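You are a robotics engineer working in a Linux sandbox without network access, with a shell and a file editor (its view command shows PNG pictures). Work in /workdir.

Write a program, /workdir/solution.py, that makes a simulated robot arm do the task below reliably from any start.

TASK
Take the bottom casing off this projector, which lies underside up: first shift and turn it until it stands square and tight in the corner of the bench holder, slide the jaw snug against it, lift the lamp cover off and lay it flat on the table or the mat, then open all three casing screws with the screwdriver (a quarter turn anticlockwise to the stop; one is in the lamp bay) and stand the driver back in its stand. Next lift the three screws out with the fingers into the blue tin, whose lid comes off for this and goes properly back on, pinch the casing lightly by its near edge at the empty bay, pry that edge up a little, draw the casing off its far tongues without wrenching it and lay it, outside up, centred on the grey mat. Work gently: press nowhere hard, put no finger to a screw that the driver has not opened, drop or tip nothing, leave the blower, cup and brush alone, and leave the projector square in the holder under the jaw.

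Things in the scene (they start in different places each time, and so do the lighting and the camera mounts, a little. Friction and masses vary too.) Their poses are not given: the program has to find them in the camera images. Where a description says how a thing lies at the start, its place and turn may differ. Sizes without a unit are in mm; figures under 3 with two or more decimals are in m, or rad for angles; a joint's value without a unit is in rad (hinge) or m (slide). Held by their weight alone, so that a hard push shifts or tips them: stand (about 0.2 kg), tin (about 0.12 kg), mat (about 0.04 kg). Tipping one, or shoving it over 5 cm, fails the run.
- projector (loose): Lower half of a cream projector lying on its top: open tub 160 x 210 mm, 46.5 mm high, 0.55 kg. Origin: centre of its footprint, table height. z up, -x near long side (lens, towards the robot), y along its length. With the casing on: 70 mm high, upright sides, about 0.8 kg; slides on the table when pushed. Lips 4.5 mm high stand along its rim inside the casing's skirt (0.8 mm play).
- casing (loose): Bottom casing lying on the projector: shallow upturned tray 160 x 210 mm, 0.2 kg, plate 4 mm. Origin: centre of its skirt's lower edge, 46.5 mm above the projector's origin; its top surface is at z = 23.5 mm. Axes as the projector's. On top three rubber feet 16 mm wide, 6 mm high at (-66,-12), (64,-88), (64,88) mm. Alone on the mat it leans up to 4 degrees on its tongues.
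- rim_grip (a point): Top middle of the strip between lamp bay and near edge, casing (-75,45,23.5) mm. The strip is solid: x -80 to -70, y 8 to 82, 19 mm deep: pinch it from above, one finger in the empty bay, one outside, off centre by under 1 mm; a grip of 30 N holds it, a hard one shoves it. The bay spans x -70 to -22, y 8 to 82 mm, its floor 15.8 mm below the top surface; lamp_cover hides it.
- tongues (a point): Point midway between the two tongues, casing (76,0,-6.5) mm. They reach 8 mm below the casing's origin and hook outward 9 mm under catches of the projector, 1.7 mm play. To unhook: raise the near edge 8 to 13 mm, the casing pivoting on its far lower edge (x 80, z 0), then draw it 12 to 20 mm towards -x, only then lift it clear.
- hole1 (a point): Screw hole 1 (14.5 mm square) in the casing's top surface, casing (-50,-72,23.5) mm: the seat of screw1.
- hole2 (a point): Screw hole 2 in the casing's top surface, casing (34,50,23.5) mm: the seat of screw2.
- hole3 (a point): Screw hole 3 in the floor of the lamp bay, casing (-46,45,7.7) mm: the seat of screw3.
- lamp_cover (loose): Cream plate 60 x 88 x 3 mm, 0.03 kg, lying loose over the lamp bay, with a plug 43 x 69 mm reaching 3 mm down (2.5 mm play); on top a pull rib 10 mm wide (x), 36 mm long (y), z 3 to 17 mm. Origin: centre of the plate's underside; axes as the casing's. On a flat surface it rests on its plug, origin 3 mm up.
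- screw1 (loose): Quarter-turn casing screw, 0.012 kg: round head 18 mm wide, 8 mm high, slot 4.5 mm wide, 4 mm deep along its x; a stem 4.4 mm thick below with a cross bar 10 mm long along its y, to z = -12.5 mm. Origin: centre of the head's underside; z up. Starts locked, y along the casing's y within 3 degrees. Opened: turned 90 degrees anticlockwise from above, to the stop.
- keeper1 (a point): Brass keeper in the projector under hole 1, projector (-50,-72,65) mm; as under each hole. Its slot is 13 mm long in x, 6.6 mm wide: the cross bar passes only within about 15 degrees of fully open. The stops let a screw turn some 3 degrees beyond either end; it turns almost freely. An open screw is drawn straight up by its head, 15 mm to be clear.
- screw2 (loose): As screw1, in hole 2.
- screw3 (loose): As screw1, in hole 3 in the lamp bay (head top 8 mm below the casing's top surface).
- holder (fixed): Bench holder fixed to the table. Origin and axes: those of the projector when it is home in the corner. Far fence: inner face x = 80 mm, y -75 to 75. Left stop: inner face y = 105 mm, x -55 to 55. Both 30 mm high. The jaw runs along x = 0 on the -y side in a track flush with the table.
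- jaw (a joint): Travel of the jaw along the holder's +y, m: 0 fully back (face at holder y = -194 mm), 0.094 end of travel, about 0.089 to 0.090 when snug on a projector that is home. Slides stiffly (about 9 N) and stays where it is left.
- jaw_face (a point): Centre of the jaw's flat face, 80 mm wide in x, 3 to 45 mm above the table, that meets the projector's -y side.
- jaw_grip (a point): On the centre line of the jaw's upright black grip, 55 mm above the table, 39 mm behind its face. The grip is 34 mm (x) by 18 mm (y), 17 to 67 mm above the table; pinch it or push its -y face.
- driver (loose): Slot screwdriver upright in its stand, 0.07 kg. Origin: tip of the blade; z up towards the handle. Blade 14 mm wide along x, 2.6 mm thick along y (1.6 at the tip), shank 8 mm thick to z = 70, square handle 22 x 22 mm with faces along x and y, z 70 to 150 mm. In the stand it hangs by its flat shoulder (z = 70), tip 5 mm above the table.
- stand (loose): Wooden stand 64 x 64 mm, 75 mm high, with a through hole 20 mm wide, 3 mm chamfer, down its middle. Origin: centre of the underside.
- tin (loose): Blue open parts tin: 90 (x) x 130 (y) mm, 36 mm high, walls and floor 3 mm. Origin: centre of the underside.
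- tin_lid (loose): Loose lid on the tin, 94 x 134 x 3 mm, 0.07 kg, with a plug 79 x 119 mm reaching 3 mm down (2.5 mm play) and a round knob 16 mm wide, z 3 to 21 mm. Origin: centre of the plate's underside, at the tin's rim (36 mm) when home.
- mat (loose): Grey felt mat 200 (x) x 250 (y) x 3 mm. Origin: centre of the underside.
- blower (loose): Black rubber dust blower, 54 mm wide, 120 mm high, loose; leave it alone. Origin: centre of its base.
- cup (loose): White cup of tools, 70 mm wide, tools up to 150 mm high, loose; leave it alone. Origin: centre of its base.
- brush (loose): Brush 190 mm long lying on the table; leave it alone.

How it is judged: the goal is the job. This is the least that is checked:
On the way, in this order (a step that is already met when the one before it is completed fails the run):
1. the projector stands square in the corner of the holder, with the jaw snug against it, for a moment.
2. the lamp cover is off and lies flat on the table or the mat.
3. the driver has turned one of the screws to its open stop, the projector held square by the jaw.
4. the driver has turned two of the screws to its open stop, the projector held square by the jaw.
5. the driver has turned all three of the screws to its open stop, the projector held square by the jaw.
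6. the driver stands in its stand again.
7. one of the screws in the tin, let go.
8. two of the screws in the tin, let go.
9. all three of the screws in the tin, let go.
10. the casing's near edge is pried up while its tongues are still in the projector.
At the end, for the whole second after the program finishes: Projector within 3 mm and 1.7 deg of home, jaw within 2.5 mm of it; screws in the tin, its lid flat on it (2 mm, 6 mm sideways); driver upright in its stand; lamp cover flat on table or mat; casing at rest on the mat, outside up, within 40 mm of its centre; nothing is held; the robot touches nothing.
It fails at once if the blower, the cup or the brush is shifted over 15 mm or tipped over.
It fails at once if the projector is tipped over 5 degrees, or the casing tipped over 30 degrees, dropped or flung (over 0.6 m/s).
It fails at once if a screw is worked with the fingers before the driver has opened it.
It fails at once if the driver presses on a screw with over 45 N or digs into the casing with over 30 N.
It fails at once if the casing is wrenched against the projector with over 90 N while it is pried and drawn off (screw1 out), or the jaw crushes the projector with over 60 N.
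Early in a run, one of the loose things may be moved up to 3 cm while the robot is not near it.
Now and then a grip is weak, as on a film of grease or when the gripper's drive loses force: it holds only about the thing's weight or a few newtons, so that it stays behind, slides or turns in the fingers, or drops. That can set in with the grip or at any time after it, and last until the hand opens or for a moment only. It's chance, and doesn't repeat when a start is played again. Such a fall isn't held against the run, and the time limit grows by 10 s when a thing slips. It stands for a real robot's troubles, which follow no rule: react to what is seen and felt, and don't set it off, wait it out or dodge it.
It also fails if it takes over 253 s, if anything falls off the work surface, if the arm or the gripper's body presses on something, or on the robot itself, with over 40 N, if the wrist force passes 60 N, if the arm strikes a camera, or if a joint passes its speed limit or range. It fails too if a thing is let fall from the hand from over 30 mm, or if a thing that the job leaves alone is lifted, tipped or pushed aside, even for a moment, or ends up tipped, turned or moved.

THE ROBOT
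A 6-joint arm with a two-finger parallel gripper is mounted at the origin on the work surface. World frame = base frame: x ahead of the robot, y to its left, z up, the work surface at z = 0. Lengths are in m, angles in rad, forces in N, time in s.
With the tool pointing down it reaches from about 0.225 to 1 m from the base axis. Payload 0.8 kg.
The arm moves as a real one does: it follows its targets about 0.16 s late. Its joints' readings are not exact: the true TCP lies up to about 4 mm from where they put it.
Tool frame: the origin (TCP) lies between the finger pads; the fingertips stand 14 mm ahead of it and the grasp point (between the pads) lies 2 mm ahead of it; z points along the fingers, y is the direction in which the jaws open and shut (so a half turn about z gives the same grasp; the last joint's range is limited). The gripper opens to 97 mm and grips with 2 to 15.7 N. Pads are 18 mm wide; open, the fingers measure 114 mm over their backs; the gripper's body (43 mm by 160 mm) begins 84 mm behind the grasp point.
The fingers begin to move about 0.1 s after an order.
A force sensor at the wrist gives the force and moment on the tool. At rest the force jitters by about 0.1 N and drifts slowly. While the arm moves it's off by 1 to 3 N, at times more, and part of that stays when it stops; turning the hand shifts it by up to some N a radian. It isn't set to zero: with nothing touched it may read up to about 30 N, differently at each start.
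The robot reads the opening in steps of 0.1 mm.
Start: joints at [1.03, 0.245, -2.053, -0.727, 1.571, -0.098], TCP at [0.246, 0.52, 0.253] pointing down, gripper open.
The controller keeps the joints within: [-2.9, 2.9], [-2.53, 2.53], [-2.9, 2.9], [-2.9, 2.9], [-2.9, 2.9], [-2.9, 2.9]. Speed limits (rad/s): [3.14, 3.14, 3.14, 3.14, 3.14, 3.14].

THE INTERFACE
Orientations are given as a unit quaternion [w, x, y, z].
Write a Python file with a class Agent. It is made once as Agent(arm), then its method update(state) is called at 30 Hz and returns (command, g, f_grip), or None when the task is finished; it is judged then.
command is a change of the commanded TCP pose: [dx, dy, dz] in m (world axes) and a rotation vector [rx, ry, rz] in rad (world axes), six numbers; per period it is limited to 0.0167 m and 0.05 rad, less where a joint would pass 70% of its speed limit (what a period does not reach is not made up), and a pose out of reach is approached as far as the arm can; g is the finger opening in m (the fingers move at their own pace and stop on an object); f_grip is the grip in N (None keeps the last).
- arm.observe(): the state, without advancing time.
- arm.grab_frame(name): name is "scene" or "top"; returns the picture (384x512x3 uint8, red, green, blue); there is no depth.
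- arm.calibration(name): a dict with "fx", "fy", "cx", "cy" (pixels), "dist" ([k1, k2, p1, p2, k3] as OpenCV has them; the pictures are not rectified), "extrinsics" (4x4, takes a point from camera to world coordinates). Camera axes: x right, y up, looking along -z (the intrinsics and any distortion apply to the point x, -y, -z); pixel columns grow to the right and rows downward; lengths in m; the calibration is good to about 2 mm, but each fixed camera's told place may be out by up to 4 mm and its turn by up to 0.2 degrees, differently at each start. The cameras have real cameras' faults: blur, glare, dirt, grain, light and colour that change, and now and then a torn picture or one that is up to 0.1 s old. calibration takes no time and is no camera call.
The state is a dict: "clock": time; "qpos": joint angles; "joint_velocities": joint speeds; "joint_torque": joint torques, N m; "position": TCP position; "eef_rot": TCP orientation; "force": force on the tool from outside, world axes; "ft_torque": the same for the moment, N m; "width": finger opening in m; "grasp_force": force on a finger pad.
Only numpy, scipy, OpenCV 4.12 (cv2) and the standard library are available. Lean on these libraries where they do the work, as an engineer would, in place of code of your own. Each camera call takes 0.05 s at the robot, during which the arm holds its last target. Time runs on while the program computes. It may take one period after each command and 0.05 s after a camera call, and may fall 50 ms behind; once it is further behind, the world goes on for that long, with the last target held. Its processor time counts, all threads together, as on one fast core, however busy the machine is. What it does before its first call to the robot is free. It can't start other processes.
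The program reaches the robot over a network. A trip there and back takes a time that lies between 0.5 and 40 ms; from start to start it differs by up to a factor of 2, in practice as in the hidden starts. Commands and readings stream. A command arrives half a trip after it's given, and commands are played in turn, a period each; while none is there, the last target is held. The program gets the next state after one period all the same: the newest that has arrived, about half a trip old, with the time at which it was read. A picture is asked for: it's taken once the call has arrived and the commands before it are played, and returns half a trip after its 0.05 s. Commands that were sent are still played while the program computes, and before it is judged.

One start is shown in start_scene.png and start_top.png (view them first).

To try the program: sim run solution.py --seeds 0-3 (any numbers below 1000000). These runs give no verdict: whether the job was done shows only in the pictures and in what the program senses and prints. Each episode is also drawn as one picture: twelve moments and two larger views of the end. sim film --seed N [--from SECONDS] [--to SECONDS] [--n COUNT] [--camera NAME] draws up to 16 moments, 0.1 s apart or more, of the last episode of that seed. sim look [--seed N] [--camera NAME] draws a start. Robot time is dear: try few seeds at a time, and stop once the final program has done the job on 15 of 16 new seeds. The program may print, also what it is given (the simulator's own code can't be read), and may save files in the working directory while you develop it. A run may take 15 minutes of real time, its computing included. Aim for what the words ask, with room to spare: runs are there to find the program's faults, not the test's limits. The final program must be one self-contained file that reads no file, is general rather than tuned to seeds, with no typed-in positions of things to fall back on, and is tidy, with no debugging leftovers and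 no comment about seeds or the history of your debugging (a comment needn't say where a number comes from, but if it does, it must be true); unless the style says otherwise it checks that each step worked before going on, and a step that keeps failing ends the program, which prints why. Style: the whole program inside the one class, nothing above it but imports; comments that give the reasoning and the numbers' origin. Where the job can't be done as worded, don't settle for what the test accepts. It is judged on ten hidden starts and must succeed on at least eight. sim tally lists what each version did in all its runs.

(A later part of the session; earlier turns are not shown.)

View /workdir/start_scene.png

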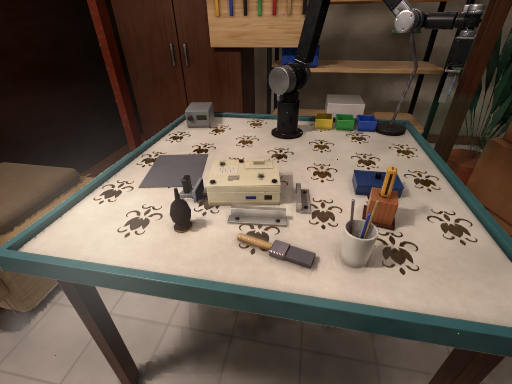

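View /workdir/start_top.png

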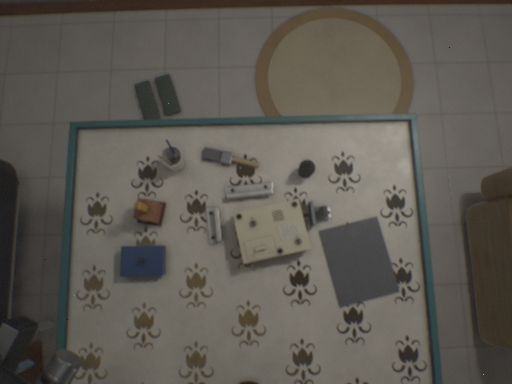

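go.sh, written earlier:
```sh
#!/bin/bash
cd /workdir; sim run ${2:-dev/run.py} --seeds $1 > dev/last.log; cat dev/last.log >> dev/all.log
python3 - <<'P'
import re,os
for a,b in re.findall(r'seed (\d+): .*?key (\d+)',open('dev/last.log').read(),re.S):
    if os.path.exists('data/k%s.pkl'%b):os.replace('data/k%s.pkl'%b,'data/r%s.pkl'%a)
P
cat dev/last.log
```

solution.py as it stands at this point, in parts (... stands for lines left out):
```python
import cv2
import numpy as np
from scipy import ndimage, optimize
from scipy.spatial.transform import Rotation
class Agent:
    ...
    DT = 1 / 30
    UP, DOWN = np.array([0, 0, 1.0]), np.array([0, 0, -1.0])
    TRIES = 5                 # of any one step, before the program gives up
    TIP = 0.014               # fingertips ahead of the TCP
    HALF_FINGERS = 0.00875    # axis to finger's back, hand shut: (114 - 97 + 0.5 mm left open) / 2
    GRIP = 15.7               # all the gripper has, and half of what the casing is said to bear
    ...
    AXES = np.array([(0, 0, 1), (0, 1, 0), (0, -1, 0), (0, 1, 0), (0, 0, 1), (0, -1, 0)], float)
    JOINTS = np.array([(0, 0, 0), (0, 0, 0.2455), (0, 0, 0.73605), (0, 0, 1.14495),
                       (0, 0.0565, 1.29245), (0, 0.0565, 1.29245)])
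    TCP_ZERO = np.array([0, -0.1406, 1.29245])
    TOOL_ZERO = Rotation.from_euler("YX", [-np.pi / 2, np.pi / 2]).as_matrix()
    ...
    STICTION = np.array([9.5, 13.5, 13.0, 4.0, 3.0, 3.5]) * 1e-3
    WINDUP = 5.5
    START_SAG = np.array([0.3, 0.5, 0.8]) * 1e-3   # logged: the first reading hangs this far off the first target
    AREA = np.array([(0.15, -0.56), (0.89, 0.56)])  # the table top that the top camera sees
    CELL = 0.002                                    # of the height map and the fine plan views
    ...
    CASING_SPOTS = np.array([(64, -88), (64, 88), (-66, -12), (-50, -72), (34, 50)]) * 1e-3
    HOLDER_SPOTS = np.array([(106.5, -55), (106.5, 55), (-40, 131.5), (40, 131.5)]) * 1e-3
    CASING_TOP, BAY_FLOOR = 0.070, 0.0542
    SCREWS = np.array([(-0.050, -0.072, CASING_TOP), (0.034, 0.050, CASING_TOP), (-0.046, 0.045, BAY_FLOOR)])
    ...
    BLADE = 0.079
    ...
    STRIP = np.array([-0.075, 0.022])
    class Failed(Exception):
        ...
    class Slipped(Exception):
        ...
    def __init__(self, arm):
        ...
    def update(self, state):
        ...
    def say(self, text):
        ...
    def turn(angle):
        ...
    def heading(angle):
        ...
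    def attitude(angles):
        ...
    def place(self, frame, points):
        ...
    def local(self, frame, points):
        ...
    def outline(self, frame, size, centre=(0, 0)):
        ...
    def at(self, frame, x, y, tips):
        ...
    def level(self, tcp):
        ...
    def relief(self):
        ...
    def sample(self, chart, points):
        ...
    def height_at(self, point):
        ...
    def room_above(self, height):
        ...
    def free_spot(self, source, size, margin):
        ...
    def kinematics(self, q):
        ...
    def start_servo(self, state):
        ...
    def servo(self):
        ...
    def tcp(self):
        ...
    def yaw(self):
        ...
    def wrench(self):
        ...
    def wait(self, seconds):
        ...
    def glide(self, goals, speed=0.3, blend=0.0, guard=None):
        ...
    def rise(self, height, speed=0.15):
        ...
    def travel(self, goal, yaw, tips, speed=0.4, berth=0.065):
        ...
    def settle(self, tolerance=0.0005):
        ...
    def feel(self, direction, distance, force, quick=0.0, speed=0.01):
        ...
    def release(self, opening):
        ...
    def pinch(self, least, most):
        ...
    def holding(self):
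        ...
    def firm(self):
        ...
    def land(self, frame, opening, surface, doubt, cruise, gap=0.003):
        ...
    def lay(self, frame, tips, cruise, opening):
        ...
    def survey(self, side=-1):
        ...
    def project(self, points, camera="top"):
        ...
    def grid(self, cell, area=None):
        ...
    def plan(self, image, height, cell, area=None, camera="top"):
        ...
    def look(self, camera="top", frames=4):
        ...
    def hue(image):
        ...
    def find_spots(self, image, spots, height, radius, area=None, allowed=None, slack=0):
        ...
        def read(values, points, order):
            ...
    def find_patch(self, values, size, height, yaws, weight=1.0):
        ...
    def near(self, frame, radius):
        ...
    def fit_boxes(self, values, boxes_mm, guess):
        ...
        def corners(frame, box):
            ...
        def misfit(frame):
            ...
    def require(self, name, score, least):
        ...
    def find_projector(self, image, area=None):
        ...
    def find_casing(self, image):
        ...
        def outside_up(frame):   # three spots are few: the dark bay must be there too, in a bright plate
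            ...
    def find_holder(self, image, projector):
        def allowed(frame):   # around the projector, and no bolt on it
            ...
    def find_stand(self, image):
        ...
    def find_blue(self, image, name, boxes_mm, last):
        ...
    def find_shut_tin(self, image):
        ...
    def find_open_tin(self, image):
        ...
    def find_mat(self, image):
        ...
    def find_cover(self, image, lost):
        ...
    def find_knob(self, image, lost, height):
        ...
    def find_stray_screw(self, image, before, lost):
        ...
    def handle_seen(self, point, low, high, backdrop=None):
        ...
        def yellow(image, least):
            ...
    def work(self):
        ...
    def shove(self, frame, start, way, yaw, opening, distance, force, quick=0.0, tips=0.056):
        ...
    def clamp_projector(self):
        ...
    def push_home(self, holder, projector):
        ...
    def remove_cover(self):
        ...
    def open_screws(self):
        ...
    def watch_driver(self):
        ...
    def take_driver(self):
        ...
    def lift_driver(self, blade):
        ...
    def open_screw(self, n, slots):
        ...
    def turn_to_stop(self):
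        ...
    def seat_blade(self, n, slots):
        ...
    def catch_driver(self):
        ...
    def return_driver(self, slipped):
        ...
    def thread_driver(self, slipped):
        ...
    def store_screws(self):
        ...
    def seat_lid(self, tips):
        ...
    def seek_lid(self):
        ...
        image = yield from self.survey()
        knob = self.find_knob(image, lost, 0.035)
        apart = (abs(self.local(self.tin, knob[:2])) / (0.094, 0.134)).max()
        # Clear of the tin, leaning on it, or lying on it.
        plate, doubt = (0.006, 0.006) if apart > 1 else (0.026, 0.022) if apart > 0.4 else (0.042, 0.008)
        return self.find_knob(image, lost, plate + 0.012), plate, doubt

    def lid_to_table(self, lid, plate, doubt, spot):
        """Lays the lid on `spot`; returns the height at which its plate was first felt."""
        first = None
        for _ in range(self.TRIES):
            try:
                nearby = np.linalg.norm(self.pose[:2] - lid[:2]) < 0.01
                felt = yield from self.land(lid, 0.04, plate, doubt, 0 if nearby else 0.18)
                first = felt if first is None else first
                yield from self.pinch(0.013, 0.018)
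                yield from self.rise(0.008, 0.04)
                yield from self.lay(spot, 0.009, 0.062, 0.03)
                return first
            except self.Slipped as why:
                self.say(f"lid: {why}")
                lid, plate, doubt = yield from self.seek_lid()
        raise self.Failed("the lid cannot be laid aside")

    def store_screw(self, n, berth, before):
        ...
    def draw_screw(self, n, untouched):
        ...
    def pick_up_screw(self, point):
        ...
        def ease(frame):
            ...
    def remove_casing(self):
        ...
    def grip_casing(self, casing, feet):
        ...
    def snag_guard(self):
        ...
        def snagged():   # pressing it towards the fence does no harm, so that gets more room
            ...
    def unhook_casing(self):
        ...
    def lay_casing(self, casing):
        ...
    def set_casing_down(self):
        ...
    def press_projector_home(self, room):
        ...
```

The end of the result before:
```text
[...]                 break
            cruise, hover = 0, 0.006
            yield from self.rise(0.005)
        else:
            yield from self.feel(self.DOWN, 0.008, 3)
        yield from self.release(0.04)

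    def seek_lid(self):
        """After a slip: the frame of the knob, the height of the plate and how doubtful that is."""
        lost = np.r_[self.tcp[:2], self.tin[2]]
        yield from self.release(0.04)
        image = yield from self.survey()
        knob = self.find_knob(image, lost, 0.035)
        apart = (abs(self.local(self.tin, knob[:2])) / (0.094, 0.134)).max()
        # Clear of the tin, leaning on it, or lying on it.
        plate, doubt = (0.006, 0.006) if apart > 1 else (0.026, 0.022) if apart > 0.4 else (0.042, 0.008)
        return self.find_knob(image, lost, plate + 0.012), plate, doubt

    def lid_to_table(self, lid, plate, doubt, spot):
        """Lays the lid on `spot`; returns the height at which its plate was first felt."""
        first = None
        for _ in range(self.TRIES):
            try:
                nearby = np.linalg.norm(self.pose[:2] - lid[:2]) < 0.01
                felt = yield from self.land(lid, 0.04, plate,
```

```bash
cd /workdir && grep -n "def lid_to_table" solution.py; sed -n '/def lid_to_table/,$p' solution.py; cat dev/run.py dev/go.sh dev/ed.py dev/fk.py; cat dev/last.log | tail -150
```

```text
974:    def lid_to_table(self, lid, plate, doubt, spot):
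    def lid_to_table(self, lid, plate, doubt, spot):
        """Lays the lid on `spot`; returns the height at which its plate was first felt."""
        first = None
        for _ in range(self.TRIES):
            try:
                nearby = np.linalg.norm(self.pose[:2] - lid[:2]) < 0.01
                felt = yield from self.land(lid, 0.04, plate, doubt, 0 if nearby else 0.18)
                first = felt if first is None else first
                yield from self.pinch(0.013, 0.018)
                yield from self.rise(0.008, 0.04)
                yield from self.lay(spot, 0.009, 0.062, 0.03)
                return first
            except self.Slipped as why:
                self.say(f"lid: {why}")
                lid, plate, doubt = yield from self.seek_lid()
        raise self.Failed("the lid cannot be laid aside")

    def store_screw(self, n, berth, before):
        stray, lost = None, None
        for _ in range(self.TRIES):
            try:
                if stray is None:
                    yield from self.draw_screw(n, lost is None)
                else:
                    yield from self.pick_up_screw(stray)
                # 19 mm puts the end of the stem 2.5 mm above the tin's floor.
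                yield from self.travel(self.at(self.tin, 0, berth, 0.019), self.tin[2], 0.102, speed=0.3)
                yield from self.settle(0.001)
                yield from self.release(0.028)
                return
            except self.Slipped as why:
                self.say(f"screw {n + 1}: {why}")
                lost = self.tcp
                yield from self.release(0.028)
                stray = self.find_stray_screw((yield from self.survey()), before, lost)
                # Seen nowhere else, it is in the tin if it was lost there, or else still at its hole.
                if stray is None and (abs(self.local(self.tin, lost[:2])) < (0.08, 0.1)).all():
                    return
        raise self.Failed(f"screw {n + 1} cannot be brought to the tin")

    def draw_screw(self, n, untouched):
        x, y, seat = self.SCREWS[n]
        frame = np.r_[self.place(self.home, (x, y)), self.home[2]]
        if untouched:
            self.opening = 0.028
            yield from self.travel(self.at(frame, 0, 0, seat + 0.011), frame[2], 0.102)
            yield from self.glide([self.at(frame, 0, 0, seat + 0.001)], 0.03)
        else:
            yield from self.land(frame, 0.04, seat + 0.005, 0.008, 0.102, 0.001)
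        yield from self.settle()
        grip, rest = self.pose[:3].copy(), self.wrench[2]
        yield from self.pinch(0.004, 0.024)
        # A cross bar under the keeper would lift the projector, so the first 5 mm are a trial, repeated
        # with the screw turned a little each way.
        for twist in (0, 0.17, -0.17):
            yield from self.glide([grip, np.r_[grip, frame[2] + twist], grip + 0.005 * self.UP], 0.015)
            yield from self.wait(0.3)
            self.say(f"screw {n} pull {rest - self.wrench[2]:.1f}")
            if rest - self.wrench[2] < 2.5:
                yield from self.rise(0.013, 0.03)
                return
        yield from self.glide([grip], 0.015)
        yield from self.release(0.028)
        raise self.Failed(f"screw {n + 1} does not come out")

    def pick_up_screw(self, point):
        """Picks a fallen screw up, the hand turned so that fingers and body have the most room."""
        surface = self.height_at(point)
        room = self.room_above(surface + 0.007)
        fingers = np.array([(x, y) for x in (-0.009, 0.009) for y in (-0.026, -0.017, 0.017, 0.026)])

        def ease(frame):
            body = (abs(self.local(frame, self.stand[:2])) - (0.022, 0.08)).max() - 0.016   # to the handle
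            gap = min(self.sample(room, self.place(frame, fingers)).min(), body, 0.01)
            return gap - 0.3 * np.linalg.norm(frame[:2] - point) - 0.001 * abs(frame[2])

        frame = max((np.r_[point + along * self.heading(yaw)[:2], yaw]
                     for yaw in self.home[2] + np.radians(np.arange(-75, 91, 15)) for along in (-0.004, 0, 0.004)), key=ease)
        yield from self.land(frame, 0.034, surface + 0.006, 0.012, 0.18, 0.001)
        yield from self.pinch(0.004, 0.026)

    # ---- casing

    def remove_casing(self):
        self.mat = self.find_mat((yield from self.look()))
        casing, feet = self.home, None
        for _ in range(self.TRIES):
            try:
                yield from self.grip_casing(casing, feet)
                if casing is self.home:
                    yield from self.unhook_casing()
                yield from self.lay_casing(casing)
            except self.Slipped as why:
                self.say(f"casing: {why}")
                yield from self.set_casing_down()
            casing, feet = self.find_casing((yield from self.survey(1)))
            self.say(f"casing {self.local(self.mat, casing[:2]) * 1e3} {self.local(self.home, casing[:2]) * 1e3} {casing[2] - self.home[2]:.2f} {feet}")
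            if np.linalg.norm(casing[:2] - self.mat[:2]) < 0.02:
                break
            if np.linalg.norm(casing[:2] - self.home[:2]) < 0.02:
                # It may still be hooked, so it is pushed back onto the projector for a fresh start.
                yield from self.press_projector_home(0.035)
                casing = self.home
        else:
            raise self.Failed("the casing cannot be brought to the mat")
        if abs((yield from self.press_projector_home(0.015))) > 0.0025:
            raise self.Failed("the projector is no longer at the fence")
        yield from self.wait(0.3)

    def grip_casing(self, casing, feet):
        """Pinches the strip as deep as the bay allows. With the `feet`'s rough height given, it has
        been disturbed and the bay's floor, 22 mm below them, is felt for."""
        frame = np.r_[self.place(casing, self.STRIP), casing[2] + np.pi / 2]
        if feet is None:
            self.opening = 0.022
            yield from self.travel(self.at(frame, 0, 0, self.CASING_TOP + 0.005), frame[2], 0.102)
            yield from self.glide([self.at(frame, 0, 0, self.BAY_FLOOR + 0.0013)], 0.05)
        else:
            yield from self.land(frame, 0.032, feet - 0.022, 0.026, 0.12, 0.0013)
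        yield from self.pinch(0.008, 0.02)

    def snag_guard(self):
        """A test for `glide`: is the casing caught? Logged, it takes under 2 N along the table and
        3 N upward when free, and the fingers keep their width."""
        rest, width = self.wrench[:3], self.state["width"]

        def snagged():   # pressing it towards the fence does no harm, so that gets more room
            pull = self.wrench[:3] - rest
            return (pull @ self.heading(self.home[2]) > 4 or pull[2] < -5.5 or np.linalg.norm(pull[:2]) > 12
                    or self.state["width"] > width + 0.0008)
        return snagged

    def unhook_casing(self):
        """Pries the near edge up 10.5 mm about the far lower edge, draws it 12.5 mm and lifts it clear."""
        self.intact = self.firm   # if the edge fell back unnoticed, the draw would pull the projector along
        tilt, pivot = np.arcsin(0.0105 / 0.16), np.array([0.08, 0.0465])
        x, z = pivot + self.turn(-tilt) @ ((self.STRIP[0], self.pose[2] - self.table) - pivot)
        snagged = self.snag_guard()
        # Keeper 2 stands close behind one tongue and catches it after a longer draw. So the draw is
        # short, the far end goes up first, and the casing eases forward once the hooks are out.
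        for draw, lift, roll, speed in ((0, 0, tilt, 0.015), (0.0125, 0, tilt, 0.02), (0.0125, 0.004, 0, 0.01),
                                        (0.0085, 0.009, 0, 0.015), (0.0085, 0.034, 0, 0.04)):
            goal = self.at(self.home, x - draw, self.STRIP[1], z + lift - self.TIP)
            if not (yield from self.glide([np.r_[goal, self.pose[3], 0, roll]], speed, guard=snagged)):
                raise self.Slipped("it snags on the projector")
            yield from self.wait(0.15)
        self.intact = self.holding

    def lay_casing(self, casing):
        """Carries the casing with its tongues above the jaw and sets it down along the mat."""
        yaw = self.mat[2] + np.pi * np.round((casing[2] - 0.7 - self.mat[2]) / np.pi)
        target = np.r_[self.mat[:2], yaw]
        # It is turned about its own middle, and first brought towards the robot, away from the blower.
        back = np.r_[min(casing[0], self.mat[0], self.home[0] - 0.1), casing[1] - 0.05, casing[2]]
        if np.linalg.norm(casing[:2] - self.mat[:2]) > 0.1:
            frames, cruise = [casing, back, (back + target) / 2, target], 0.102
        else:
            frames, cruise = [casing, target], 0.04
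        if casing is not self.home:
            if not (yield from self.glide([self.pose[:3] + 0.03 * self.UP], 0.03, guard=self.snag_guard())):
                raise self.Slipped("it snags")
            cruise = max(cruise, self.level(self.pose))
        route = [np.r_[self.at(frame, *self.STRIP, cruise), frame[2] + np.pi / 2, 0, 0] for frame in frames]
        # It will lean on its tongues by 8 mm in 155; the fingertips are then about 12 mm high.
        route.append(np.r_[self.at(target, *self.STRIP, 0.026), yaw + np.pi / 2, 0, -0.05])
        yield from self.glide(route, 0.16, blend=0.006)
        yield from self.feel(self.DOWN, 0.018, 4)
        yield from self.release(0.022)
        yield from self.rise(0.025, 0.08)

    def set_casing_down(self):
        """Lowers the casing until it bears, if it is still held, and lets go."""
        self.intact = None
        if self.holding():
            yield from self.feel(self.DOWN, self.level(self.pose) - 0.009, 4, speed=0.015)
        yield from self.release(0.022)
        yield from self.rise(0.025, 0.08)

    def press_projector_home(self, room):
        """Pushes on the near wall, beside the lens, from `room` away; returns how far from home it stops."""
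        wall = -0.08 - self.HALF_FINGERS
        stop = yield from self.shove(self.home, (wall - room, 0.02), 0, np.pi / 2, 0.0, room + 0.006, 10, tips=0.03)
        yield from self.rise(0.08)
        return self.local(self.home, stop)[0] - wall
import sys,os,pickle,importlib.util,numpy as np,traceback,time
sp=importlib.util.spec_from_file_location('sol','/workdir/solution.py');sol=importlib.util.module_from_spec(sp);sp.loader.exec_module(sol)
np.set_printoptions(precision=4,suppress=True)
class Agent(sol.Agent):
    def __init__(s,arm):
        super().__init__(arm);s.log=[];s.msgs=[];s.pics=[]
        s.key='%05d'%round(s.cams['top']['extrinsics'][0,3]*1e6%1e5);print('key',s.key)
        import json;s.inj=json.load(open('/workdir/dev/inj.json')).get(s.key,[]);s.cnt={};s.plan_=None
    def say(s,t):s.msgs.append((s.state['clock'],t));super().say(t)
    def look(s,*a,**k):
        im=yield from super().look(*a,**k);s.pics.append((s.state['clock'],im.astype(np.float16),s.shift.copy()));return im
    def pinch(s,a,b):
        yield from super().pinch(a,b)
        name={(.008,.013):'cover',(.021,.023):'driver',(.013,.018):'lid',(.004,.024):'screw',(.008,.02):'casing'}.get((a,b),'x')
        s.cnt[name]=s.cnt.get(name,0)+1
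        for nm,k,delay,kind,dur in s.inj:
            if nm==name and k==s.cnt[name]:s.plan_=[s.state['clock']+delay,kind,dur,None]
    def update(s,st):
        r=s.update2(st)
        p=s.plan_
        if r is not None and p and st['clock']>=p[0]:
            if p[3] is None:p[3]=st['width'];s.say('INJECT %s %s'%(p[1],p[2]))
            p[2]-=1
            if p[2]<0 or r[1]>0:s.plan_=None
            elif p[1]=='open':r=(r[0],p[3]+.003,r[2])
            else:r=(r[0],r[1],2.0)
        return r
    def update2(s,st):
        try:r=super().update(st)
        except Exception:traceback.print_exc(file=sys.stdout);r=None
        s.log.append(dict(st,pose=s.pose.copy(),g=s.opening))
        if r is None or 252<st['clock']<252.04:
            pickle.dump(dict(log=s.log,msgs=s.msgs,pics=s.pics,cal=s.cams,home=getattr(s,'home',None)),open('/workdir/data/k%s.pkl'%s.key,'wb'))
        return r
#!/bin/bash
cd /workdir; sim run ${2:-dev/run.py} --seeds $1 > dev/last.log; cat dev/last.log >> dev/all.log
python3 - <<'P'
import re,os
for a,b in re.findall(r'seed (\d+): .*?key (\d+)',open('dev/last.log').read(),re.S):
    if os.path.exists('data/k%s.pkl'%b):os.replace('data/k%s.pkl'%b,'data/r%s.pkl'%a)
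P
cat dev/last.log
s=open('/workdir/solution.py').read()
def rep(a,b):
    global s
    assert a in s,a
    s=s.replace(a,b)
def between(a,b,new):
    global s
    i=s.index(a);j=s.index(b,i);s=s[:i]+new+s[j:]
def save():open('/workdir/solution.py','w').write(s)
import sys;sys.path.insert(0,'/workdir/dev');sys.path.insert(0,'/workdir')
from lib import *
import solution
np.set_printoptions(precision=4,suppress=True)
def agent(s):
    d=pickle.load(open('/workdir/data/r%s.pkl'%s,'rb'))
    class A:
        def calibration(s,n):return d['cal'][n]
    a=solution.Agent(A());a.say=print;a.home=d['home'];a.shift=d['pics'][-1][2];return a,d
pic=lambda d,t:min(d['pics'],key=lambda p:abs(p[0]-t))[1].astype(np.float32)
     158.3 s  INJECT open 5
     158.4 s  casing: it has moved in the fingers or left them
     161.7 s  casing score 0.79
     161.7 s  casing [-292.5876  221.68  ] [-7.0205 -0.6635] -0.00 0.08
     176.5 s  casing: it snags on the projector
     180.3 s  casing score 0.79
     180.3 s  casing [-291.5742  223.6224] [-4.8765 -1.1139] -0.01 0.08
     195.0 s  casing: it snags on the projector
     198.1 s  casing score 0.81
     198.1 s  casing [-291.5738  223.6887] [-4.8126 -1.0964] -0.01 0.08
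     212.8 s  casing: it snags on the projector
     216.6 s  casing score 0.78
     216.6 s  casing [-291.5295  223.7978] [-4.6955 -1.1094] -0.01 0.08
     231.4 s  casing: it snags on the projector
     235.2 s  casing score 0.79
     235.2 s  casing [-291.4917  223.8356] [-4.6489 -1.1356] -0.01 0.08
     243.6 s  giving up: the casing cannot be brought to the mat
seed 10: ran (233.0 s, 1.02 s of it while the program computed)
  peaks (forces smoothed over 0.04 s; joint_speed as a share of its limit): {'wrist_N': 48.87, 'joint_speed': 0.61}
  printed:
    key 41291
      23.6 s  off [-0.7584 -0.7638] -0.76
      35.7 s  gap 0.7 shift [2.9549 0.6502] yaw 0.02
      38.4 s  the projector is home under the jaw
      42.4 s  INJECT open 8
      42.9 s  lamp cover: it has moved in the fingers or left them
      45.5 s  cover score 0.055 [ 0.53    0.085  -0.0817]
      54.6 s  the lamp cover lies on the table
      62.9 s  handle share 0.00
      65.8 s  screw 1 blade 4.01
      69.3 s  stop 112.2
      70.6 s  handle share 0.00
      74.5 s  screw 2 blade 4.13
      77.9 s  stop 111.1
      79.3 s  handle share 0.00
      83.1 s  screw 0 blade 4.20
      86.8 s  stop 115.6
      88.2 s  handle share 0.00
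      94.9 s  handle share 0.18
      94.9 s  the screws are open and the driver is in its stand
     106.0 s  lid [0.606  0.3738] -0.2 shut 0.0390
     109.8 s  screw 0 pull 0.3
     117.1 s  screw 1 pull 0.4
     124.4 s  screw 2 pull 0.1
     133.6 s  seat -0.0
     135.5 s  lid on 0.02
     135.5 s  the screws are in the tin and its lid is on
     143.8 s  INJECT open 8
     143.9 s  casing: it has moved in the fingers or left them
     149.2 s  casing score 0.84
     149.2 s  casing [-355.4137  181.1532] [-6.8802 -0.8907] -0.03 0.08
     164.6 s  casing: it snags on the projector
     168.4 s  casing score 0.85
     168.4 s  casing [-353.9537  183.1756] [-4.5581 -1.8016] -0.05 0.08
     183.4 s  casing: it snags on the projector
     186.5 s  casing score 0.88
     186.5 s  casing [-353.2672  183.461 ] [-4.1109 -2.3956] -0.06 0.08
     201.6 s  casing: it snags on the projector
     204.7 s  casing score 0.87
     204.7 s  casing [-353.077   183.4885] [-4.037  -2.5729] -0.06 0.08
     219.8 s  casing: it snags on the projector
     222.9 s  casing score 0.85
     222.9 s  casing [-352.7     183.6106] [-3.825  -2.9077] -0.06 0.08
     231.4 s  giving up: the casing cannot be brought to the mat
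seed 12: ran (190.32 s, 0.98 s of it while the program computed)
  peaks (forces smoothed over 0.04 s; joint_speed as a share of its limit): {'wrist_N': 25.25, 'joint_speed': 0.63}
  printed:
    key 25278
      24.0 s  off [-0.8095  0.0506] -0.62
      35.9 s  gap 0.6 shift [ 2.5473 -3.0171] yaw -0.01
      38.5 s  the projector is home under the jaw
      45.6 s  the lamp cover lies on the table
      52.6 s  driver: it has moved in the fingers or left them
      54.3 s  handle share 0.35
      54.9 s  INJECT open 3
      57.6 s  handle share 0.00
      60.9 s  screw 1 blade inf
      60.9 s  driver: the blade does not find the slot
      70.7 s  handle share 0.35
      74.0 s  handle share 0.00
      77.0 s  screw 1 blade 4.16
      80.7 s  stop 116.2
      82.1 s  handle share 0.00
      85.9 s  screw 2 blade 4.29
      89.5 s  stop 113.9
      90.9 s  handle share 0.00
      94.7 s  screw 0 blade 4.35
      98.3 s  stop 114.5
      99.7 s  handle share 0.00
     109.1 s  handle share 0.33
     109.1 s  the screws are open and the driver is in its stand
     120.3 s  lid [ 2.1126 -0.3489] -0.3 shut 0.0390
     124.1 s  screw 0 pull 0.4
     131.5 s  screw 1 pull -0.2
     138.9 s  screw 2 pull -0.1
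     148.2 s  seat 0.0
     150.0 s  lid on 0.01
     150.0 s  the screws are in the tin and its lid is on
     159.6 s  INJECT open 8
     160.2 s  casing: it has moved in the fingers or left them
     162.8 s  casing score 0.76
     162.8 s  casing [-305.3831   77.6358] [-123.0847  -59.2865] 0.10 0.058
     180.9 s  casing score 0.80
     180.9 s  casing [-2.8236  1.8236] [-103.1068 -370.5591] -1.27 0.038
     188.8 s  the casing lies on the mat
seed 14: ran (191.02 s, 0.95 s of it while the program computed)
  peaks (forces smoothed over 0.04 s; joint_speed as a share of its limit): {'wrist_N': 25.97, 'joint_speed': 0.66}
  printed:
    key 36084
      23.7 s  off [-0.5434  0.8809] -0.48
      35.5 s  gap 0.4 shift [ 6.1526 -4.1069] yaw 0.02
      38.1 s  the projector is home under the jaw
      45.4 s  the lamp cover lies on the table
      53.5 s  handle share 0.00
      57.0 s  screw 1 blade 4.07
      60.4 s  stop 110.9
      61.8 s  handle share 0.00
      65.5 s  screw 2 blade 4.14
      68.9 s  stop 111.5
      70.3 s  handle share 0.00
      74.1 s  screw 0 blade 4.26
      77.5 s  stop 111.4
      78.8 s  handle share 0.00
      85.9 s  handle share 0.51
      85.9 s  the screws are open and the driver is in its stand
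      92.0 s  INJECT open 8
      92.6 s  lid: it has moved in the fingers or left them
      96.5 s  knob score 0.027
      96.5 s  knob score 0.005
     110.3 s  lid [-2.7252  0.1186] -5.0 shut 0.0387
     114.0 s  screw 0 pull -0.1
     115.3 s  INJECT open 8
     115.8 s  screw 1: it has moved in the fingers or left them
     118.8 s  stray score 0.246 [0.556 0.044]
     131.0 s  screw 1 pull 0.1
     138.0 s  screw 2 pull -0.2
     139.3 s  INJECT open 8
     139.9 s  screw 3: it has moved in the fingers or left them
     143.2 s  stray score 0.296 [0.58  0.238]
     158.5 s  seat 4.1
     160.8 s  lid on 0.02
     160.8 s  the screws are in the tin and its lid is on
     180.8 s  casing score 0.69
     180.8 s  casing [-1.6054  2.9313] [-157.9463 -445.8489] -1.52 0.038
     189.5 s  the casing lies on the mat
seed 9 drawn, picture: /workdir/pics/film_40_9.png
seed 10 drawn, picture: /workdir/pics/film_40_10.png
seed 12 drawn, picture: /workdir/pics/film_40_12.png
seed 14 drawn, picture: /workdir/pics/film_40_14.png
4 run
```

```bash
cd /workdir && cat dev/pl.py dev/inj.py dev/inj.json; python3 - <<'P'
import pickle,numpy as np
np.set_printoptions(precision=1,suppress=True,linewidth=200)
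for s,t0,t1 in ((9,152,179),):
    d=pickle.load(open(f'data/r{s}.pkl','rb'));h=d['home'];c,sn=np.cos(h[2]),np.sin(h[2]);R=np.array([[c,-sn],[sn,c]])
    L=d['log'];F=np.array([l['force'] for l in L]);T=np.array([l['clock'] for l in L])
    print(F[0],T[np.linalg.norm(F,axis=1).argmax()],T[np.linalg.norm(F-F[0],axis=1).argmax()],np.linalg.norm(F-F[0],axis=1).max())
    f0=F[np.searchsorted(T,t0)]
    for l in L[::6]:
        if t0<l['clock']<t1:
            f=np.array(l['force'])-f0
            print(f"{l['clock']:.1f}",np.r_[(l['position'][:2]-h[:2])@R,l['position'][2]-.014]*1e3,np.r_[f[:2]@R,f[2]],f"{l['width']*1e3:.1f} {l['grasp_force']:.1f}")
P
```

```text
import sys;sys.path.insert(0,'/workdir/dev')
from lib import *
d=pickle.load(open('/workdir/data/r%s.pkl'%sys.argv[1],'rb'));a,b=map(float,sys.argv[2:4])
L=[l for l in d['log'] if a<=l['clock']<=b];g=lambda k:np.array([l[k] for l in L]);t=g('clock');P=g('pose');X=g('position')
Pd=np.array([np.interp(t-.2,t,P[:,j]) for j in range(3)]).T
yaw=Ro.from_quat(g('eef_rot'),scalar_first=True).as_euler('ZYX')[:,0]
plot('/workdir/z.png',t,[('z',np.c_[X[:,2],P[:,2]]*1e3),('err xyz (r,g,b)',(X-Pd)*1e3,-4,4),('F',g('force')-g('force')[0]),('T',g('ft_torque')-g('ft_torque')[0]),('Tz',(g('ft_torque')-g('ft_torque')[0])[:,2]),('width/grasp',np.c_[g('width')*1e3,g('grasp_force')],0,40),('yaw',np.degrees(yaw))],H=190,marks=[(s,m[:22]) for s,m in d['msgs'] if a<s<b])
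import sys,json;sys.path.insert(0,'/workdir/dev')
from lib import *
json.dump({'%05d'%round(load(k)['cal']['top']['extrinsics'][0,3]*1e6%1e5):v for k,v in eval(sys.argv[1]).items()},open('/workdir/dev/inj.json','w'))
{"13736": [["driver", 1, 5.5, "open", 3], ["casing", 1, 1.6, "open", 5]], "41291": [["cover", 1, 0.9, "open", 8], ["casing", 1, 4.6, "open", 8]], "25278": [["driver", 1, 2.3, "open", 3], ["casing", 1, 5.9, "open", 8]], "36084": [["screw", 1, 2.1, "open", 8], ["screw", 3, 2.2, "open", 8], ["lid", 1, 0.8, "open", 8]]}[-4.1 -2.7 -5.8] 176.9417 176.9417 60.18820268291205
152.1 [-123.4  256.1   43.6] [0.1 0.1 0.3] 39.9 0.0
152.3 [-123.3  256.1   41.5] [0.  0.1 0.1] 39.9 0.0
152.5 [-123.3  256.1   39.5] [-0.6  0.7  0.1] 39.9 0.0
152.7 [-122.8  256.3   38.7] [-3.2 -1.1  7.3] 39.9 3.6
153.2 [-122.8  256.3   38.7] [-3.  -1.   7.1] 39.9 3.5
153.4 [-124.5  255.7   41.4] [-0.3  0.1  0.4] 25.3 0.0
153.6 [-124.3  255.8   69.3] [ 1.  -0.6  0.6] 22.1 0.0
153.8 [-124.4  253.8   94.1] [-1.3 -0.9  0.6] 22.1 0.0
154.0 [-119.7  240.4  100.3] [ 0.3  1.  -1. ] 22.1 0.0
154.2 [-112.8  213.7  101. ] [ 2.2 -0.3 -0.7] 22.1 0.0
154.4 [-104.7  177.9  101.3] [ 0.4 -0.9  0.6] 22.1 0.0
154.6 [-96.2 137.4 101.4] [1.8 0.6 1.4] 22.1 0.0
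154.8 [-88.5  97.1 101.4] [ 0.8 -0.6  0.8] 22.1 0.0
155.0 [-82.7  61.7 102.2] [0.6 1.1 0.3] 22.1 0.0
155.2 [-78.3  35.7 103.5] [ 1.2  0.9 -0.1] 22.1 0.0
155.4 [-75.5  23.5  97.3] [0.4 0.2 1.1] 22.1 0.0
155.6 [-76.   22.1  78.8] [0.  0.2 0.2] 22.1 0.0
155.8 [-75.2  22.   72.2] [-0.4  0.6  0.5] 22.1 0.0
156.0 [-75.1  22.   63.6] [ 0.5  0.2 -0. ] 22.1 0.0
156.2 [-75.4  22.1  56.1] [0.3 0.9 0.3] 22.1 0.0
156.4 [-75.2  22.   55.2] [0.4 0.3 0.1] 21.4 0.0
156.6 [-75.2  22.   55.2] [-1.  -0.1  1.6] 9.8 15.7
156.8 [-75.2  22.   55.2] [-1.2  0.8  1.9] 9.8 15.7
157.0 [-75.1  22.   55.5] [-0.4  0.7 -0.2] 9.8 15.7
157.2 [-74.7  21.8  57.8] [-0.4  1.  -0.5] 9.8 15.7
157.4 [-74.   21.3  61. ] [ 0.2  1.5 -0.6] 9.8 15.7
157.6 [-73.4  21.6  63.7] [ 0.6  0.6 -0.3] 9.8 15.7
157.8 [-73.1  21.8  65.2] [ 0.1  0.7 -0.5] 9.8 15.7
158.0 [-73.1  21.9  65.4] [ 1.2  0.9 -0.8] 9.8 15.7
158.2 [-74.8  22.   65.2] [ 0.5  1.2 -0.8] 9.8 15.7
158.4 [-78.1  22.3  65.2] [ 0.2  0.4 -0.1] 10.3 0.0
158.6 [-80.7  22.2  65.4] [ 0.6  0.4 -0.1] 9.7 9.9
158.8 [-80.9  22.   65.3] [-1.5  1.3  4.6] 9.2 15.7
159.0 [-80.7  21.8  65.8] [0.6 0.5 0.6] 12.3 0.0
159.2 [-81.2  21.9  65.8] [0.7 0.8 0.6] 21.8 0.0
159.4 [-81.8  21.9  69.7] [0.5 0.6 0.2] 22.1 0.0
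159.6 [-80.9  21.8  83.7] [1.4 1.4 0.5] 22.1 0.0
159.8 [-81.3  21.9  92.1] [-0.1  0.6 -1. ] 22.1 0.0
160.0 [-81.7  21.9 114.8] [-1.2  1.3 -0.7] 22.1 0.0
160.2 [-81.   21.9 153.3] [-0.6 -0.1 -0.3] 22.1 0.0
160.4 [-83.5  23.6 182. ] [-1.1 -0.4 -0.1] 22.1 0.0
160.6 [-111.3   41.8  185.3] [ 0.5 -1.5 -0.1] 22.1 0.0
160.8 [-157.1   74.7  186.8] [-1.1  1.6 -0.3] 22.1 0.0
161.0 [-214.4  115.5  187.4] [-0.7 -0.6  1.2] 22.1 0.0
161.2 [-270.6  155.2  187.6] [-0.8  2.1 -1.9] 22.1 0.0
161.4 [-313.5  185.2  187.6] [0.8 0.9 0. ] 22.1 0.0
161.6 [-331.9  197.6  187.3] [0.  0.7 0.7] 22.1 0.0
162.1 [-334.9  198.9  186.1] [-0.1  0.8  1.4] 18.8 0.0
162.3 [-320.2  186.   179.3] [ 0.3 -1.1  0.7] 0.8 0.0
162.5 [-286.   156.4  164.8] [ 0.6 -0.1 -0.5] 0.5 0.0
162.7 [-239.1  116.6  145.2] [1.1 0.7 0.5] 0.5 0.0
162.9 [-190.1   75.3  125. ] [ 0.6 -0.1 -0.4] 0.5 0.0
163.1 [-150.4   41.5  108.5] [ 1.3  1.  -0.1] 0.5 0.0
163.3 [-129.1   24.1   95.8] [1.5 1.8 0.4] 0.5 0.0
163.5 [-125.9   21.    81.3] [-0.8  0.9 -0.1] 0.5 0.0
163.7 [-124.3   20.2   79.8] [0.6 0.6 0.2] 0.5 0.0
163.9 [-123.7   20.    79.7] [0.  0.4 0.4] 0.5 0.0
164.1 [-123.9   19.9   73.1] [-0.2  0.7  0.2] 0.5 0.0
164.3 [-124.    19.9   64.9] [0.1 1.1 0.3] 0.5 0.0
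164.5 [-123.9   19.9   57. ] [-0.   1.3  0.4] 0.5 0.0
164.7 [-123.9   19.9   49. ] [0.3 0.7 0.5] 0.5 0.0
164.9 [-123.8   19.9   41.1] [ 0.3  0.2 -0.2] 0.5 0.0
165.1 [-123.8   19.8   33.1] [-0.1  1.1  0. ] 0.5 0.0
165.3 [-123.8   19.9   31.9] [0.5 0.5 0.7] 0.5 0.0
165.5 [-123.9   19.8   30.3] [0.2 0.4 0.2] 0.5 0.0
165.7 [-123.8   19.9   29.8] [-0.1  0.3 -0. ] 0.5 0.0
165.9 [-121.9   19.7   29.9] [0.1 0.2 0.4] 0.5 0.0
166.1 [-120.1   19.5   29.7] [0.8 0.3 0.1] 0.5 0.0
166.3 [-118.2   19.7   29.7] [-0.1  0.7 -0.3] 0.5 0.0
166.5 [-116.2   20.    29.6] [ 0.3  0.4 -0. ] 0.5 0.0
166.7 [-114.2   19.9   29.6] [0.1 0.3 0.6] 0.5 0.0
166.9 [-112.2   19.9   29.6] [0.2 0.8 0. ] 0.5 0.0
167.1 [-110.2   19.9   29.6] [-0.1  0.7  0.1] 0.5 0.0
167.3 [-108.2   19.9   29.6] [ 0.1  0.1 -0.2] 0.5 0.0
167.5 [-106.2   19.9   29.6] [0.1 0.9 0.3] 0.5 0.0
167.7 [-104.2   19.9   29.6] [0.1 0.8 0. ] 0.5 0.0
167.9 [-102.2   19.9   29.6] [-0.1  1.   0.5] 0.5 0.0
168.1 [-100.2   19.9   29.6] [0.1 0.3 0.1] 0.5 0.0
168.3 [-98.2  19.9  29.6] [-0.4  0.3  0.3] 0.5 0.0
168.5 [-96.3  19.9  29.6] [-2.   0.4  1.4] 0.5 1.0
168.7 [-94.9  20.   29.5] [-2.6 -0.3  1.2] 0.5 0.9
168.9 [-94.4  20.   29.3] [-13.3  -0.4  14.4] 0.5 6.5
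169.1 [-94.9  20.2  29.5] [-0.3  0.2  0.2] 0.5 0.0
169.3 [-100.    20.6   30.1] [ 0.5 -0.2  0.9] 0.5 0.0
169.5 [-100.8   20.7   45.1] [ 0.6  0.9 -0.6] 0.5 0.0
169.7 [-101.7   20.4   71.2] [ 1.   2.1 -0.1] 0.5 0.0
169.9 [-103.2   20.5   95.8] [0.6 0.1 0.3] 0.5 0.0
170.1 [-101.9   20.4  108.8] [0.3 0.8 0.4] 3.7 0.0
170.3 [-92.5  20.2 117.3] [-0.2  0.2  1.7] 29.1 0.0
170.5 [-77.1  21.3 111.7] [-0.2  0.2  0.7] 32.0 0.0
170.7 [-75.2  21.9  92.6] [ 0.3 -0.6 -0.8] 32.0 0.0
170.9 [-76.1  22.1  87. ] [0.1 0.4 0.5] 32.0 0.0
171.1 [-75.8  22.1  87.2] [0.1 0.5 0.5] 32.0 0.0
171.3 [-75.6  22.1  87.4] [0.1 0.2 0.6] 32.0 0.0
171.5 [-75.3  22.   85.3] [0.  0.4 0.3] 32.0 0.0
171.7 [-74.9  22.   83. ] [0.2 0.2 0.1] 32.0 0.0
171.9 [-74.5  22.   80.8] [-0.2  0.5  0.1] 32.0 0.0
172.1 [-74.3  21.9  78.5] [0.4 0.7 0.3] 32.0 0.0
172.3 [-75.   22.   75.7] [0.3 0.5 0.1] 32.0 0.0
172.5 [-75.1  22.   73.3] [0.2 0.8 0.3] 32.0 0.0
172.7 [-75.1  22.   70.9] [0.3 0.9 0.4] 32.0 0.0
172.9 [-75.1  22.   68.5] [ 0.3  0.9 -0. ] 32.0 0.0
173.1 [-75.1  22.   66.1] [-0.3  1.1  0.3] 32.0 0.0
173.3 [-75.1  22.   63.7] [-0.   0.7  0.6] 32.0 0.0
173.5 [-75.1  22.   61.3] [0.4 0.2 0.8] 32.0 0.0
173.7 [-75.1  22.   58.9] [0.2 0.4 0.2] 32.0 0.0
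173.9 [-75.1  22.   56.5] [-0.1  0.9  1. ] 32.0 0.0
174.1 [-75.1  22.   54.1] [0.6 0.9 0.8] 32.0 0.2
174.3 [-75.   21.9  53.9] [-4.9  1.1  6.6] 31.9 3.3
174.5 [-76.2  22.   55.8] [-0.4  0.7  0.5] 32.0 0.0
174.7 [-76.   22.   57.8] [0.1 0.4 0.4] 32.0 0.0
174.9 [-75.8  22.   56. ] [-0.   0.5  0.3] 32.0 0.0
175.1 [-75.7  22.   55. ] [-0.   0.6  0.8] 32.0 0.0
175.3 [-75.7  22.   54.9] [0.  0.4 0.6] 32.0 0.0
175.5 [-75.7  22.   54.9] [0.2 0.6 0.6] 32.0 0.0
175.7 [-75.7  22.   54.9] [0.  0.5 0.5] 32.0 0.0
175.9 [-76.4  22.   54.7] [-21.4   1.6  21.2] 16.0 10.4
176.1 [-78.1  22.   53.9] [-13.9  -0.1  16. ] 12.2 17.9
176.3 [-78.1  22.   53.9] [-12.    0.7  10. ] 12.2 16.9
176.5 [-78.1  22.   53.9] [-10.1   1.   13. ] 12.2 20.5
176.7 [-78.   22.   53.9] [-4.9  0.8 11.2] 12.3 23.2
176.9 [-78.   22.   53.8] [-16.7   2.1  29.7] 12.9 14.8
177.1 [-79.1  22.   53.6] [-29.3   1.9  51. ] 15.9 25.3
177.3 [-79.2  22.   53.6] [-29.5   2.1  45.6] 16.1 22.6
177.5 [-79.2  22.   53.7] [-29.6   2.2  44.8] 16.3 22.2
177.7 [-79.2  22.   53.7] [-29.6   2.   44.5] 16.3 22.1
177.9 [-80.2  22.   53.9] [-29.8   2.   30.2] 18.4 14.9
178.1 [-77.3  21.7  59.9] [0.7 1.5 0.6] 21.9 0.0
178.3 [-77.5  21.7  73.8] [-0.   1.7 -0.1] 22.1 0.0
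178.5 [-78.4  21.8  82.6] [ 0.1 -0.2 -0.2] 22.1 0.0
178.7 [-78.6  21.8 110.4] [-0.7  0.8 -0.3] 22.1 0.0
178.9 [-78.   21.8 151.8] [1.7 0.6 1.7] 22.1 0.0
```

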